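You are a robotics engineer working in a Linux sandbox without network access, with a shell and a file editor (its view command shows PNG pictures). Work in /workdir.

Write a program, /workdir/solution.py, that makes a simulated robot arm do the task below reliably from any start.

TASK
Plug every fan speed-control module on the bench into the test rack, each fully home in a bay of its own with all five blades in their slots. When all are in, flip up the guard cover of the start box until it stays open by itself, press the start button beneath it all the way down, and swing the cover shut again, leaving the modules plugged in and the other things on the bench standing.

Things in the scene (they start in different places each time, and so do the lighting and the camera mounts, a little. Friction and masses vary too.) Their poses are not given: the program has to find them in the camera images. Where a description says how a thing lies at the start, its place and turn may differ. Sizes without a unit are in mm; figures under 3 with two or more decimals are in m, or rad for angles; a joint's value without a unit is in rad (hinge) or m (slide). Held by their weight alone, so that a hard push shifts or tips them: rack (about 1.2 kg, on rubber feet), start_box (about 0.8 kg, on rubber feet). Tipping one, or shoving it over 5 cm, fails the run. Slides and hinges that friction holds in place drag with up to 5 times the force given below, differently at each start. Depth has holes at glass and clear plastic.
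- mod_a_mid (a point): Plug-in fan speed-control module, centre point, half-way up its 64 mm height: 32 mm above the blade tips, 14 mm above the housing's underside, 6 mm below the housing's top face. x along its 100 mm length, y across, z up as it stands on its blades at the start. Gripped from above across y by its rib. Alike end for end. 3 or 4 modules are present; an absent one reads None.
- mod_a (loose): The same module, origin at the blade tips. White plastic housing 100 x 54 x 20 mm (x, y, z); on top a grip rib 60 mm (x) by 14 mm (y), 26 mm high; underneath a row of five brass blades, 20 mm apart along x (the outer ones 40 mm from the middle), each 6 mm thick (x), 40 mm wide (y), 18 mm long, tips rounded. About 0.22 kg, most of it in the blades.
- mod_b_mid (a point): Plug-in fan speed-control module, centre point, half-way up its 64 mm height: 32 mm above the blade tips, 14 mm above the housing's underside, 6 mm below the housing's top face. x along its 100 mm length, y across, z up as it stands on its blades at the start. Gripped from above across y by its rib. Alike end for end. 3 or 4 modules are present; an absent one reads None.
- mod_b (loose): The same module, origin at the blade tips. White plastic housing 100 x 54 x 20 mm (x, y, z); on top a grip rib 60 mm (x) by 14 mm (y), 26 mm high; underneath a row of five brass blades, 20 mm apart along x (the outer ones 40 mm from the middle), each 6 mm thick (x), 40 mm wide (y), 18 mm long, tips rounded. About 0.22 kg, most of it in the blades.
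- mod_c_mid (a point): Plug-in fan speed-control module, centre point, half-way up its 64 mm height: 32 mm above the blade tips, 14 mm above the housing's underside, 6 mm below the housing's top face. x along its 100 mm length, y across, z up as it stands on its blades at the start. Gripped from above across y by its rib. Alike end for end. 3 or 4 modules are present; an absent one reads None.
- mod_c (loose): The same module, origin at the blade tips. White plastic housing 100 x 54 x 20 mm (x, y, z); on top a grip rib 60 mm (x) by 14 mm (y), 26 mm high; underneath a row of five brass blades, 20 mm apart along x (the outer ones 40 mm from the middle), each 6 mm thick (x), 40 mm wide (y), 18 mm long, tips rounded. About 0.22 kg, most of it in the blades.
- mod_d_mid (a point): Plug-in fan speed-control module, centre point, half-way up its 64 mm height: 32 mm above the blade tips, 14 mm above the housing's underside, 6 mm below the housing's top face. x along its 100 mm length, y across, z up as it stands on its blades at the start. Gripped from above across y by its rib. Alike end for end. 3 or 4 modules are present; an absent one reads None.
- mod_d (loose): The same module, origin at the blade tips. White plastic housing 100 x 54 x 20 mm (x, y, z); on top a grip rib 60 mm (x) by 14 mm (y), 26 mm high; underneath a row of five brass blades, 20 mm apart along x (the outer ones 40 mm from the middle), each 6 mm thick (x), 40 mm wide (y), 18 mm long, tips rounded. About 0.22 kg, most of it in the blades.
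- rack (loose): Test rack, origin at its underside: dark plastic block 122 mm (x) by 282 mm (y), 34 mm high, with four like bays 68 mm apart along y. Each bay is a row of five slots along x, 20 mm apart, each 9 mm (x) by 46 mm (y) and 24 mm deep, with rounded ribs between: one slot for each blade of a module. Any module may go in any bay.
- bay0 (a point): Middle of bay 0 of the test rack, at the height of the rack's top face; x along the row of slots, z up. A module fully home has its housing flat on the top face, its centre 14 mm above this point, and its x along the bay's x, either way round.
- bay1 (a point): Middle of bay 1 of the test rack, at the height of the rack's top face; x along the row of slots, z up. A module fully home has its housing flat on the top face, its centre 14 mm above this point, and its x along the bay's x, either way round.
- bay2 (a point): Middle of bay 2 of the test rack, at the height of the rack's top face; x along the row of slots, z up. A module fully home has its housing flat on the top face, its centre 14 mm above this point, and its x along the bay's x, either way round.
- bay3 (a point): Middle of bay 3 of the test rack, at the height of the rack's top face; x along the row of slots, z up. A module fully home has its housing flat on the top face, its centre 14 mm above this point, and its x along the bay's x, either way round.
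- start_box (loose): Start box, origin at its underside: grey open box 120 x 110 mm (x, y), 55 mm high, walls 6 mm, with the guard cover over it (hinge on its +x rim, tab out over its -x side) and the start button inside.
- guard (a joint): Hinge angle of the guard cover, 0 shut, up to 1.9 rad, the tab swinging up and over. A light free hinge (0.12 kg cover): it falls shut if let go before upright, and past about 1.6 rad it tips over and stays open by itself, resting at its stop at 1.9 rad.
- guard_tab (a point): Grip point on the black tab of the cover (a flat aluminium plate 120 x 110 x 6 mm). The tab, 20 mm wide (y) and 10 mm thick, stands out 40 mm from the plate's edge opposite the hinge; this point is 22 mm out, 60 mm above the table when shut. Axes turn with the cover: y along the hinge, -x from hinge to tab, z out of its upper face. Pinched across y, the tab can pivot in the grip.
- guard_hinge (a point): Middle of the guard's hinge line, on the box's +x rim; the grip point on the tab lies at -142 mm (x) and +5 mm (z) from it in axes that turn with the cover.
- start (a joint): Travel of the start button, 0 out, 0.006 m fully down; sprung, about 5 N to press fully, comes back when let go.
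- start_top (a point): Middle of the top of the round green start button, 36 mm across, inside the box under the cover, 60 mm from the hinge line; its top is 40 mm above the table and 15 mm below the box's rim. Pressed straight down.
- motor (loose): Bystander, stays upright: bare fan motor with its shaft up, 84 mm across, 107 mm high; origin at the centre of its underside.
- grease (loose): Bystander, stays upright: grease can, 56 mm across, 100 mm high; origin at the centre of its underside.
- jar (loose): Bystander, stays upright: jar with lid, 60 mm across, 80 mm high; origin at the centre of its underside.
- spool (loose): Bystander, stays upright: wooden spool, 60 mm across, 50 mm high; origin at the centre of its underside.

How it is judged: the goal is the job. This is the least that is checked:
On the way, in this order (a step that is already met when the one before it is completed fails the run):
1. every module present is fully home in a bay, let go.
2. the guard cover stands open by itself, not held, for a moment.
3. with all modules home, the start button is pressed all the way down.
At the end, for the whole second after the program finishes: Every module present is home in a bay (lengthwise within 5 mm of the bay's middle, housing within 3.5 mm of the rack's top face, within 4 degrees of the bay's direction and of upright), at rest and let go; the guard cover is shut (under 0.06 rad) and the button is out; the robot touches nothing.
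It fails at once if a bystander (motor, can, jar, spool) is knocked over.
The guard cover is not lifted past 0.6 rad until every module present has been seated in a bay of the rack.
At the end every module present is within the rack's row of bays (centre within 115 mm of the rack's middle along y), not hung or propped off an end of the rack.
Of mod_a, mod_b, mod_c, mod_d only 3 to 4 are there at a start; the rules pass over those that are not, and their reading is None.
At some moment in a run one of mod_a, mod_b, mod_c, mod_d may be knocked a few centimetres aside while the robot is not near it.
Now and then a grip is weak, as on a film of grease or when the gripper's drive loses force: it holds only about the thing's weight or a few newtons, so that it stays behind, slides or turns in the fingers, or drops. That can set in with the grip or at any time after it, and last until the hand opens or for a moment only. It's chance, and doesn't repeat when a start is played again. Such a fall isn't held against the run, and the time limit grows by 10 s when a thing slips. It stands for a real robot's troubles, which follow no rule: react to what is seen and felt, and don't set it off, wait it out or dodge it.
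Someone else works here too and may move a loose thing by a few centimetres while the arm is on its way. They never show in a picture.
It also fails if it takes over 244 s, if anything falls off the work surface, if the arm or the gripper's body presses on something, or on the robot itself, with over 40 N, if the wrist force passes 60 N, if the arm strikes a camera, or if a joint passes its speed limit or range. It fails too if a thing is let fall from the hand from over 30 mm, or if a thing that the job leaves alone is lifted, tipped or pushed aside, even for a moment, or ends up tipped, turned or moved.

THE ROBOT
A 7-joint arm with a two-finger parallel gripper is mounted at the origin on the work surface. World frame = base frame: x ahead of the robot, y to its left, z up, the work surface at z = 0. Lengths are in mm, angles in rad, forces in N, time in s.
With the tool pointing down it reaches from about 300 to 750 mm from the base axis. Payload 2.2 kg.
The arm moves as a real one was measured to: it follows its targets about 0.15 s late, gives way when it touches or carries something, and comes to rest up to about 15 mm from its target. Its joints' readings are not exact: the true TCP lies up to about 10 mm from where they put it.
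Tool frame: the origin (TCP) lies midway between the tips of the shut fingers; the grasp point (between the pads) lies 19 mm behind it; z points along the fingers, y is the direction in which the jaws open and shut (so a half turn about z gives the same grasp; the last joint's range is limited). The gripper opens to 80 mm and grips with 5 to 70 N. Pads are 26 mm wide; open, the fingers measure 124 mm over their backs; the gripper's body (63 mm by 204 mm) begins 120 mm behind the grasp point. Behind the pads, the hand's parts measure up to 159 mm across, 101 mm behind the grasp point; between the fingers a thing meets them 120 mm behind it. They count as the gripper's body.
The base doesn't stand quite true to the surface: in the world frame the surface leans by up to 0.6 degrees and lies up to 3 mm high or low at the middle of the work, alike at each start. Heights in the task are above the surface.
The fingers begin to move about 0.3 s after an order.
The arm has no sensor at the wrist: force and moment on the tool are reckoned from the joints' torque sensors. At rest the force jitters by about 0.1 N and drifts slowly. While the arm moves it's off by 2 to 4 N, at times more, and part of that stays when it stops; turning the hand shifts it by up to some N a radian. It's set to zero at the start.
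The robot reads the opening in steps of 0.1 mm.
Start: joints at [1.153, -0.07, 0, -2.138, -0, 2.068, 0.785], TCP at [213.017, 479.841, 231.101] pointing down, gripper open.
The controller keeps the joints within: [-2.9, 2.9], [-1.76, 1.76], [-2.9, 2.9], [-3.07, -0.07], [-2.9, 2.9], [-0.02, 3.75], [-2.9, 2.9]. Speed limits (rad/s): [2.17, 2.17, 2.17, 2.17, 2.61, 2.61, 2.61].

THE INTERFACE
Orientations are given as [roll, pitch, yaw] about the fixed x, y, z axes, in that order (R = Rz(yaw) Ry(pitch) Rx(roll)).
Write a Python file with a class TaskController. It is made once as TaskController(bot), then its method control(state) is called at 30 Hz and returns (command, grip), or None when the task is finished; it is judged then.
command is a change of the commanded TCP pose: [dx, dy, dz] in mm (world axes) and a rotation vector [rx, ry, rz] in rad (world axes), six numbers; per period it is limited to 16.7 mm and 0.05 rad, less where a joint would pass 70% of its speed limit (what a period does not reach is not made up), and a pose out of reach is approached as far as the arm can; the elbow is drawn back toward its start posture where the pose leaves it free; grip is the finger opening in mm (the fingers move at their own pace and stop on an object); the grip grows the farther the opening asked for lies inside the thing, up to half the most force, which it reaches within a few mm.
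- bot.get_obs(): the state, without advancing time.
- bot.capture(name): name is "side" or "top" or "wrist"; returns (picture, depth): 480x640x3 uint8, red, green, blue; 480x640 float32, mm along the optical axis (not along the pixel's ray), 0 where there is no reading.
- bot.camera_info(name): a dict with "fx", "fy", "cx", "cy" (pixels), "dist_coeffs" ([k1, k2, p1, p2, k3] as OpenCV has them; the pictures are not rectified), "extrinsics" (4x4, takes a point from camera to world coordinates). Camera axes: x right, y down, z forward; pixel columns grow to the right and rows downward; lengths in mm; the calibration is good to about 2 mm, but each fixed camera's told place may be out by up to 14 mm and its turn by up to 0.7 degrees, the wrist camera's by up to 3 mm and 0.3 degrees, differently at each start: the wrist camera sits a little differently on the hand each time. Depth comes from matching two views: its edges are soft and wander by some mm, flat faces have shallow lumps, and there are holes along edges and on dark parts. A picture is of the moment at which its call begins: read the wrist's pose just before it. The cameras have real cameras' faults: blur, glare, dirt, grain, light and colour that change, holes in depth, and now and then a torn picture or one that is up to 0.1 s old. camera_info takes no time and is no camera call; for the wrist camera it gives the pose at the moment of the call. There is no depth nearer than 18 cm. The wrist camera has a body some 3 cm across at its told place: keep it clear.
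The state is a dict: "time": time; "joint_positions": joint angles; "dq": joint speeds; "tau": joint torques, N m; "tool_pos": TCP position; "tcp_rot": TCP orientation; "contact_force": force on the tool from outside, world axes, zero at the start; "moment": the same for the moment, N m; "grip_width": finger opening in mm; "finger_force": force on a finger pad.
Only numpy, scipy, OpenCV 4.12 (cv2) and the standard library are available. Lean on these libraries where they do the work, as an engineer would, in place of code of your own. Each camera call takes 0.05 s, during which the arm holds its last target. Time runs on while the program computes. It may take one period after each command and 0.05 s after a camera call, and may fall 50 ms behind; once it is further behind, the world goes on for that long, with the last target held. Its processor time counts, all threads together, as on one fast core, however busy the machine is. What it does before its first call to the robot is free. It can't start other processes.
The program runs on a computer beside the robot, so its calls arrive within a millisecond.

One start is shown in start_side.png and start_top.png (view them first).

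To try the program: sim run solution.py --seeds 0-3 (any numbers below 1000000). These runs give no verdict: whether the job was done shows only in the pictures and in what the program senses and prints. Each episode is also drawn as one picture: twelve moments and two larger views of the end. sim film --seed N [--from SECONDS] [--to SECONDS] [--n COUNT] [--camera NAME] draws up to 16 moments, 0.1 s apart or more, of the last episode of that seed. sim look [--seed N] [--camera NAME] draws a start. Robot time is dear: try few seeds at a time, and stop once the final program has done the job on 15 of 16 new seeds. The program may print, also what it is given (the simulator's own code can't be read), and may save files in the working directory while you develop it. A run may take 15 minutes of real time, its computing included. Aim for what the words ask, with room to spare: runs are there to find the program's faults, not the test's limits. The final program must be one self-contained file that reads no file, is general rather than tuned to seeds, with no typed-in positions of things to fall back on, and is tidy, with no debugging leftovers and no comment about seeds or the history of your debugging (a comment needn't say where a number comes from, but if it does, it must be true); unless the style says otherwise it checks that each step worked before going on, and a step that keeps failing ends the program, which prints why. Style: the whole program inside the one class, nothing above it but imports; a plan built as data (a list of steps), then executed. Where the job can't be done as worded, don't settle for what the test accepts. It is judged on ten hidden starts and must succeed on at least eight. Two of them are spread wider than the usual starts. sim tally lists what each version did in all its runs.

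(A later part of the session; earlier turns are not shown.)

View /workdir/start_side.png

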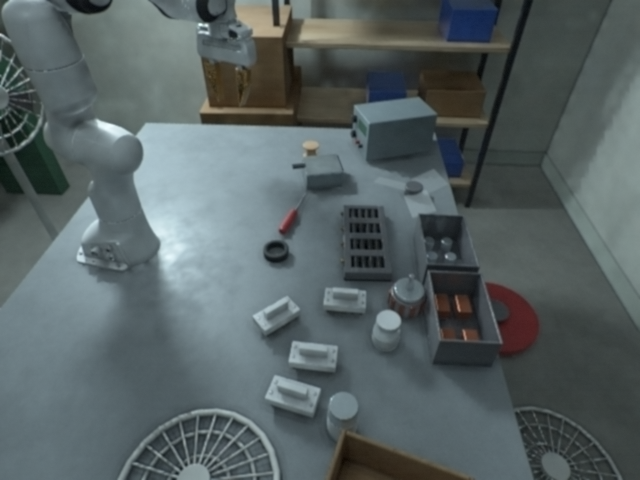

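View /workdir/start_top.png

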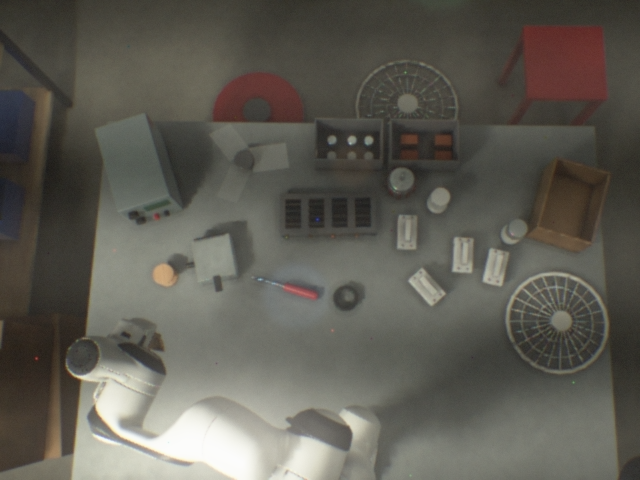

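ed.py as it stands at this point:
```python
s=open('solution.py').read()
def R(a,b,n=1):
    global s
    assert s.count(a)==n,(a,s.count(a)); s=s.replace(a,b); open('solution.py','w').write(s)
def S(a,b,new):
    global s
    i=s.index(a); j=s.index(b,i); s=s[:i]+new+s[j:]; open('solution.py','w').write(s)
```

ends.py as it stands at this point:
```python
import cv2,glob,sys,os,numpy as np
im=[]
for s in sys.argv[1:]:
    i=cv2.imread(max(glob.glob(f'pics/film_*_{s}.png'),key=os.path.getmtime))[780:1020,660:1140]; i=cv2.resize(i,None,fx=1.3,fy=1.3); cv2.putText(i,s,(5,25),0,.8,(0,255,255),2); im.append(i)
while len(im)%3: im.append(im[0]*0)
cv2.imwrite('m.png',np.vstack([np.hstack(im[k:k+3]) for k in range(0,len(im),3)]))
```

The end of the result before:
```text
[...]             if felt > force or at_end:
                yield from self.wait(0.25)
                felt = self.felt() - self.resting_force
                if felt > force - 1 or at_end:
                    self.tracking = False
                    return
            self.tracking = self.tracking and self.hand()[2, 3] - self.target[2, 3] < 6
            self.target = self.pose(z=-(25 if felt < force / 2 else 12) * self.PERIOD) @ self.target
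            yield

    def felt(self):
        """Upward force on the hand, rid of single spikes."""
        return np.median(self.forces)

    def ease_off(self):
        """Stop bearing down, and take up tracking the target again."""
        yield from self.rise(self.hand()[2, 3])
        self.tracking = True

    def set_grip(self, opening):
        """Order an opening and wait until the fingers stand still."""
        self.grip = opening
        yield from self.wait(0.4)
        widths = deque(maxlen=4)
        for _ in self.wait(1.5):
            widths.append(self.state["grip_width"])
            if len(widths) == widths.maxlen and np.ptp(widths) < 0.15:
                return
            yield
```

```bash
cd /workdir; python3 - <<'E'
from ed import *
R("self.tilt(crest @ module) < 1.4:","self.tilt(crest @ module) < self.MAX_TILT:")
R("    RIB_OPENING =","    MAX_TILT = 1.4                   # its heavy blades keep a toppled module from lying flat\n    RIB_OPENING =")
E
sim run solution.py --seeds 2000-2007 > o1.txt; grep -vE 'module .: done|(survey|confirm|open the).*: done|drawn' o1.txt; python3 ends.py $(seq 2000 2007); sim tally | tail -1
```

View /workdir/m.png

```text
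seed 2000: ran (121.86 s, 1.34 s of it while the program computed)
  peaks (forces smoothed over 0.04 s; joint_speed as a share of its limit): {'wrist_N': 16.55, 'joint_speed': 0.56}; upsets: ['mod_a was moved 18 mm at 16.5 s', 'mod_c knocked at 47.0 s']
  printed:
     106.5 s  press start: done
     120.5 s  shut the guard: done
seed 2001: ran (121.13 s, 1.43 s of it while the program computed)
  peaks (forces smoothed over 0.04 s; joint_speed as a share of its limit): {'wrist_N': 15.52, 'joint_speed': 0.49}
  printed:
     106.1 s  press start: done
     119.7 s  shut the guard: done
seed 2002: ran (124.38 s, 1.05 s of it while the program computed)
  peaks (forces smoothed over 0.04 s; joint_speed as a share of its limit): {'wrist_N': 15.33, 'joint_speed': 0.52}
  printed:
     109.5 s  press start: done
     123.0 s  shut the guard: done
seed 2003: ran (124.02 s, 1.28 s of it while the program computed)
  peaks (forces smoothed over 0.04 s; joint_speed as a share of its limit): {'wrist_N': 16.4, 'joint_speed': 0.52}
  printed:
     108.4 s  press start: done
     122.6 s  shut the guard: done
seed 2004: ran (143.32 s, 1.39 s of it while the program computed)
  peaks (forces smoothed over 0.04 s; joint_speed as a share of its limit): {'wrist_N': 15.47, 'joint_speed': 0.49}; upsets: ['rack was moved 35 mm at 16.2 s', 'mod_b knocked at 35.1 s']
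  printed:
      63.6 s  plug in module 3, try 1: the module slipped out of the fingers
     128.2 s  press start: done
     141.9 s  shut the guard: done
seed 2005: ran (139.64 s, 1.93 s of it while the program computed)
  peaks (forces smoothed over 0.04 s; joint_speed as a share of its limit): {'wrist_N': 17.13, 'joint_speed': 0.54}; upsets: ['mod_a was moved 27 mm at 17.9 s', 'mod_a knocked at 25.2 s']
  printed:
      59.3 s  plug in module 3, try 1: the module slipped out of the fingers
     124.1 s  press start: done
     138.2 s  shut the guard: done
seed 2006: ran (128.03 s, 1.32 s of it while the program computed)
  peaks (forces smoothed over 0.04 s; joint_speed as a share of its limit): {'wrist_N': 17.59, 'joint_speed': 0.54}; upsets: ['rack was moved 24 mm at 24.5 s', 'mod_c knocked at 53.0 s']
  printed:
     112.1 s  press start: done
     126.6 s  shut the guard: done
seed 2007: ran (139.53 s, 1.92 s of it while the program computed)
  peaks (forces smoothed over 0.04 s; joint_speed as a share of its limit): {'wrist_N': 15.16, 'joint_speed': 0.55}; upsets: ['mod_a was moved 34 mm at 17.9 s', 'mod_b knocked at 35.2 s']
  printed:
     124.5 s  press start: done
     138.2 s  shut the guard: done
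8 run
version 12, solution.py as it stands: 8 runs, on seeds 2000-2007; peak wrist force 18 N, highest fall 22 mm, largest shift of a thing to be left alone 0 mm
```

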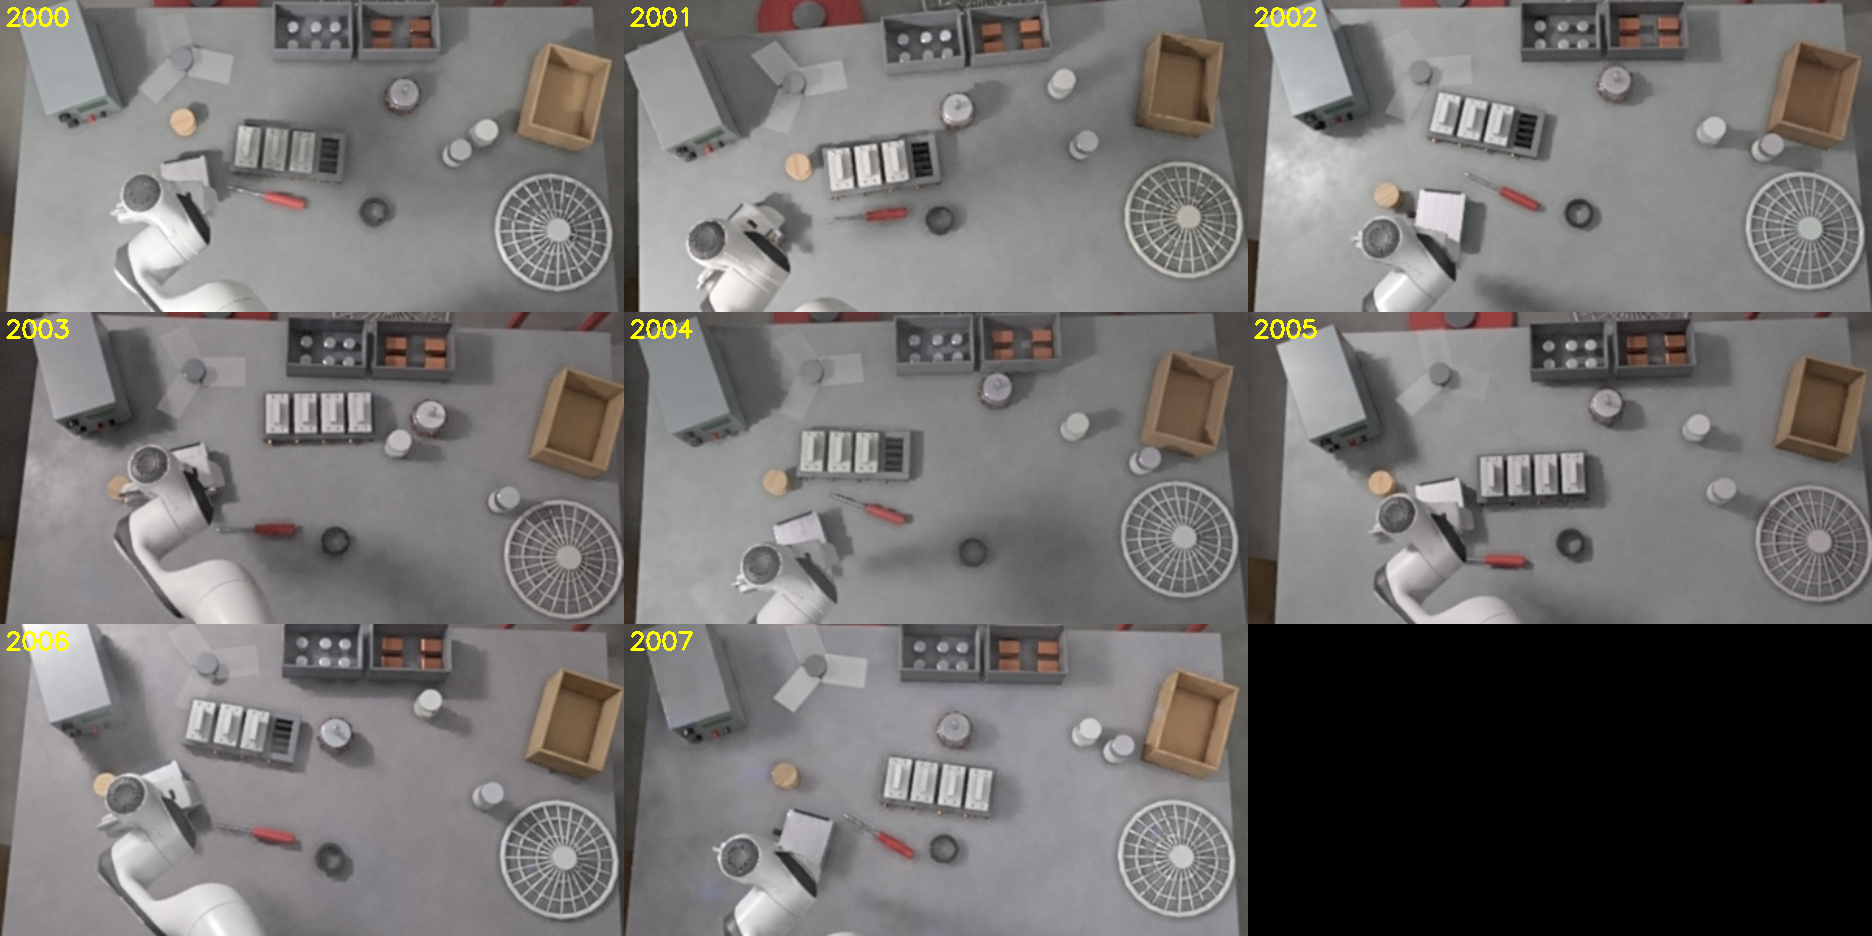

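```bash
cd /workdir; sim run solution.py --seeds 2008-2015 > o2.txt; grep -vE 'module .: done|(survey|confirm|open the).*: done|drawn' o2.txt; python3 ends.py $(seq 2008 2015); sim tally | tail -1; python3 -c "
import cv2,glob,numpy as np
im=[cv2.resize(cv2.imread(glob.glob(f'pics/film_*_{s}.png')[0])[675:,:600],(360,270)) for s in range(2000,2016)]
cv2.imwrite('f.png',np.vstack([np.hstack(im[k:k+4]) for k in range(0,16,4)]))"
```

View /workdir/m.png

View /workdir/f.png

```text
seed 2008: ran (124.59 s, 1.34 s of it while the program computed)
  peaks (forces smoothed over 0.04 s; joint_speed as a share of its limit): {'wrist_N': 17.17, 'joint_speed': 0.56}; upsets: ['mod_a knocked at 9.3 s']
  printed:
     108.7 s  press start: done
     123.2 s  shut the guard: done
seed 2009: ran (122.32 s, 1.27 s of it while the program computed)
  peaks (forces smoothed over 0.04 s; joint_speed as a share of its limit): {'wrist_N': 16.29, 'joint_speed': 0.54}; upsets: ['rack was moved 31 mm at 16.1 s', 'mod_c knocked at 49.6 s']
  printed:
     106.8 s  press start: done
     120.9 s  shut the guard: done
seed 2010: ran (145.94 s, 1.72 s of it while the program computed)
  peaks (forces smoothed over 0.04 s; joint_speed as a share of its limit): {'wrist_N': 17.23, 'joint_speed': 0.58}; upsets: ['mod_a knocked at 23.8 s']
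  printed:
      42.3 s  plug in module 2, try 1: the module slipped out of the fingers
     130.3 s  press start: done
     144.5 s  shut the guard: done
seed 2011: ran (120.89 s, 1.24 s of it while the program computed)
  peaks (forces smoothed over 0.04 s; joint_speed as a share of its limit): {'wrist_N': 15.91, 'joint_speed': 0.55}; upsets: ['rack was moved 30 mm at 24.0 s', 'mod_d knocked at 48.9 s']
  printed:
     104.8 s  press start: done
     119.5 s  shut the guard: done
seed 2012: ran (124.97 s, 1.86 s of it while the program computed)
  peaks (forces smoothed over 0.04 s; joint_speed as a share of its limit): {'wrist_N': 16.49, 'joint_speed': 0.56}; upsets: ['mod_c knocked at 49.7 s']
  printed:
     109.2 s  press start: done
     123.6 s  shut the guard: done
seed 2013: ran (148.85 s, 1.95 s of it while the program computed)
  peaks (forces smoothed over 0.04 s; joint_speed as a share of its limit): {'wrist_N': 17.9, 'joint_speed': 0.54}; upsets: ['mod_a was moved 24 mm at 17.1 s', 'mod_d knocked at 34.2 s']
  printed:
      64.9 s  plug in module 3, try 1: the module slipped out of the fingers
     133.3 s  press start: done
     147.4 s  shut the guard: done
seed 2014: ran (123.47 s, 1.83 s of it while the program computed)
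  peaks (forces smoothed over 0.04 s; joint_speed as a share of its limit): {'wrist_N': 16.65, 'joint_speed': 0.56}; upsets: ['mod_a was moved 28 mm at 17.0 s', 'mod_c knocked at 50.7 s']
  printed:
     108.2 s  press start: done
     122.1 s  shut the guard: done
seed 2015: ran (138.24 s, 1.79 s of it while the program computed)
  peaks (forces smoothed over 0.04 s; joint_speed as a share of its limit): {'wrist_N': 18.11, 'joint_speed': 0.51}; upsets: ['mod_a was moved 31 mm at 17.6 s']
  printed:
      23.5 s  plug in module 1, try 1: the module slipped out of the fingers
     123.0 s  press start: done
     136.8 s  shut the guard: done
8 run
version 12, solution.py as it stands: 16 runs, on seeds 2000-2015; peak wrist force 18 N, highest fall 34 mm, largest shift of a thing to be left alone 0 mm
```

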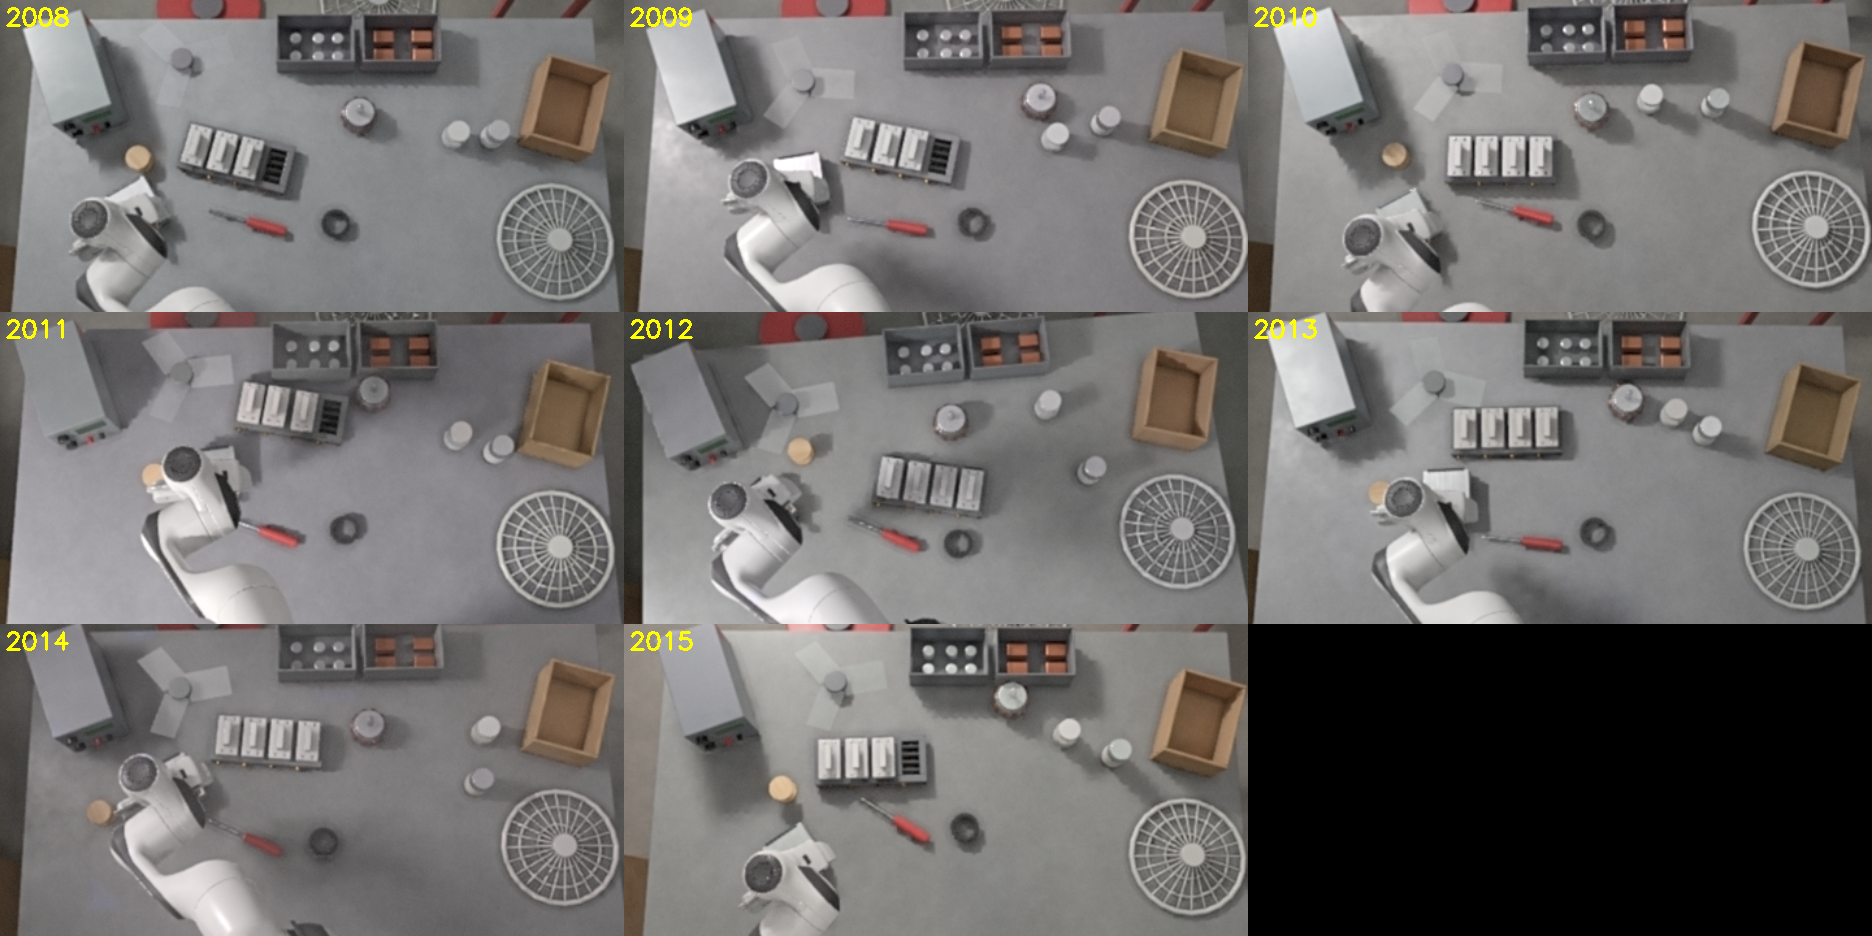

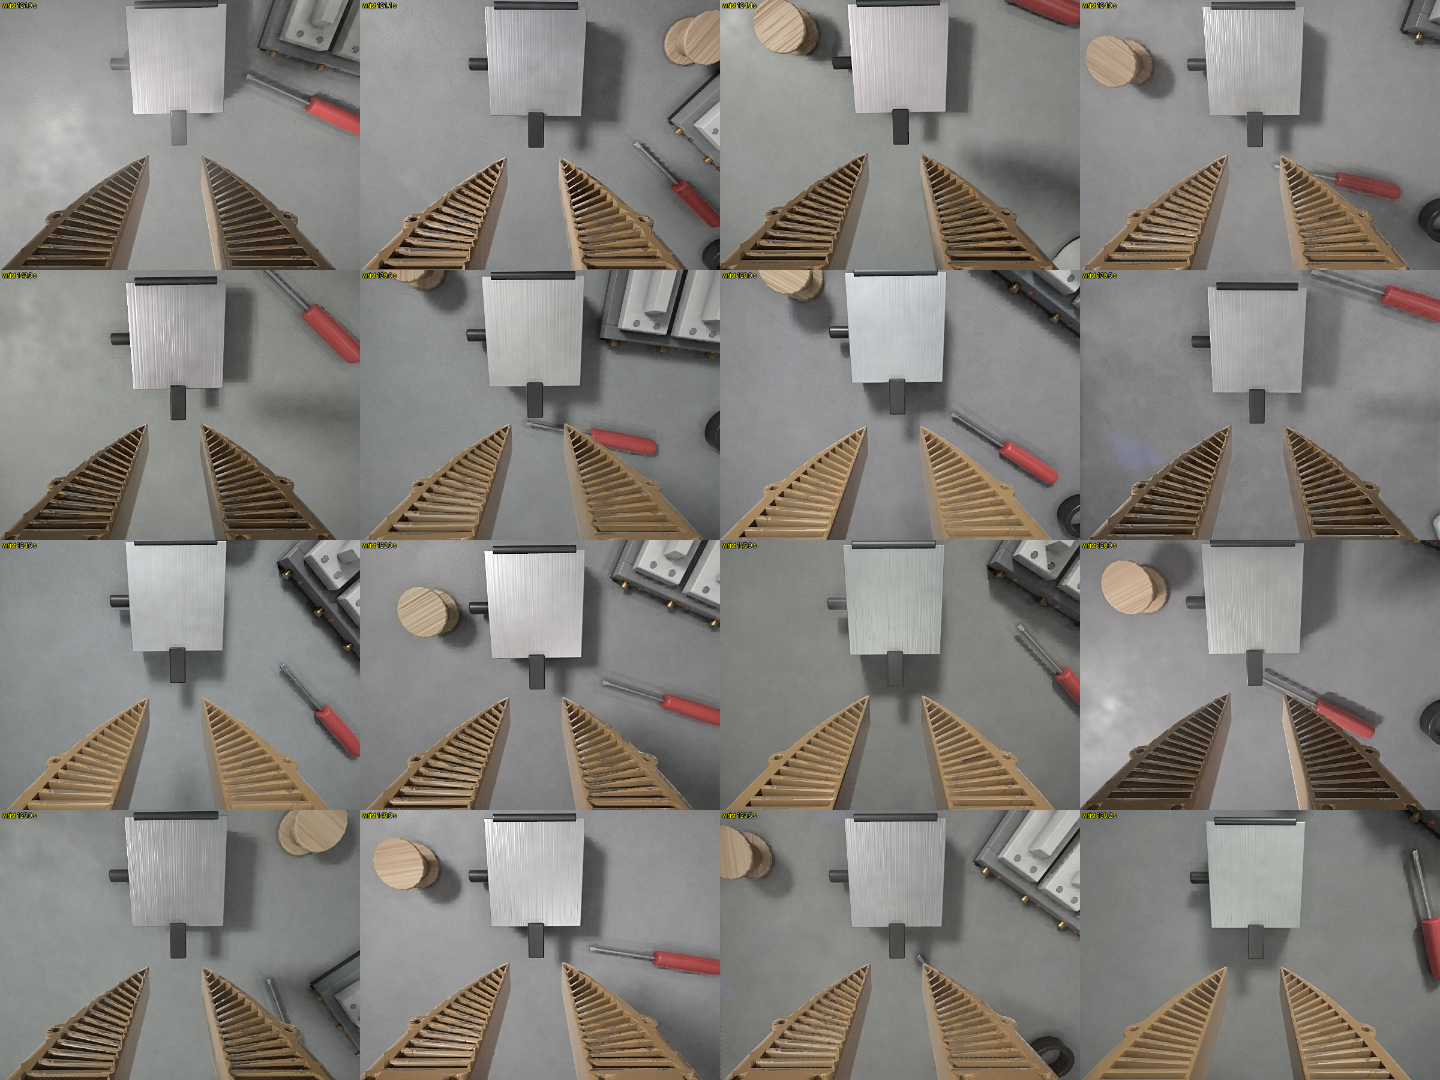

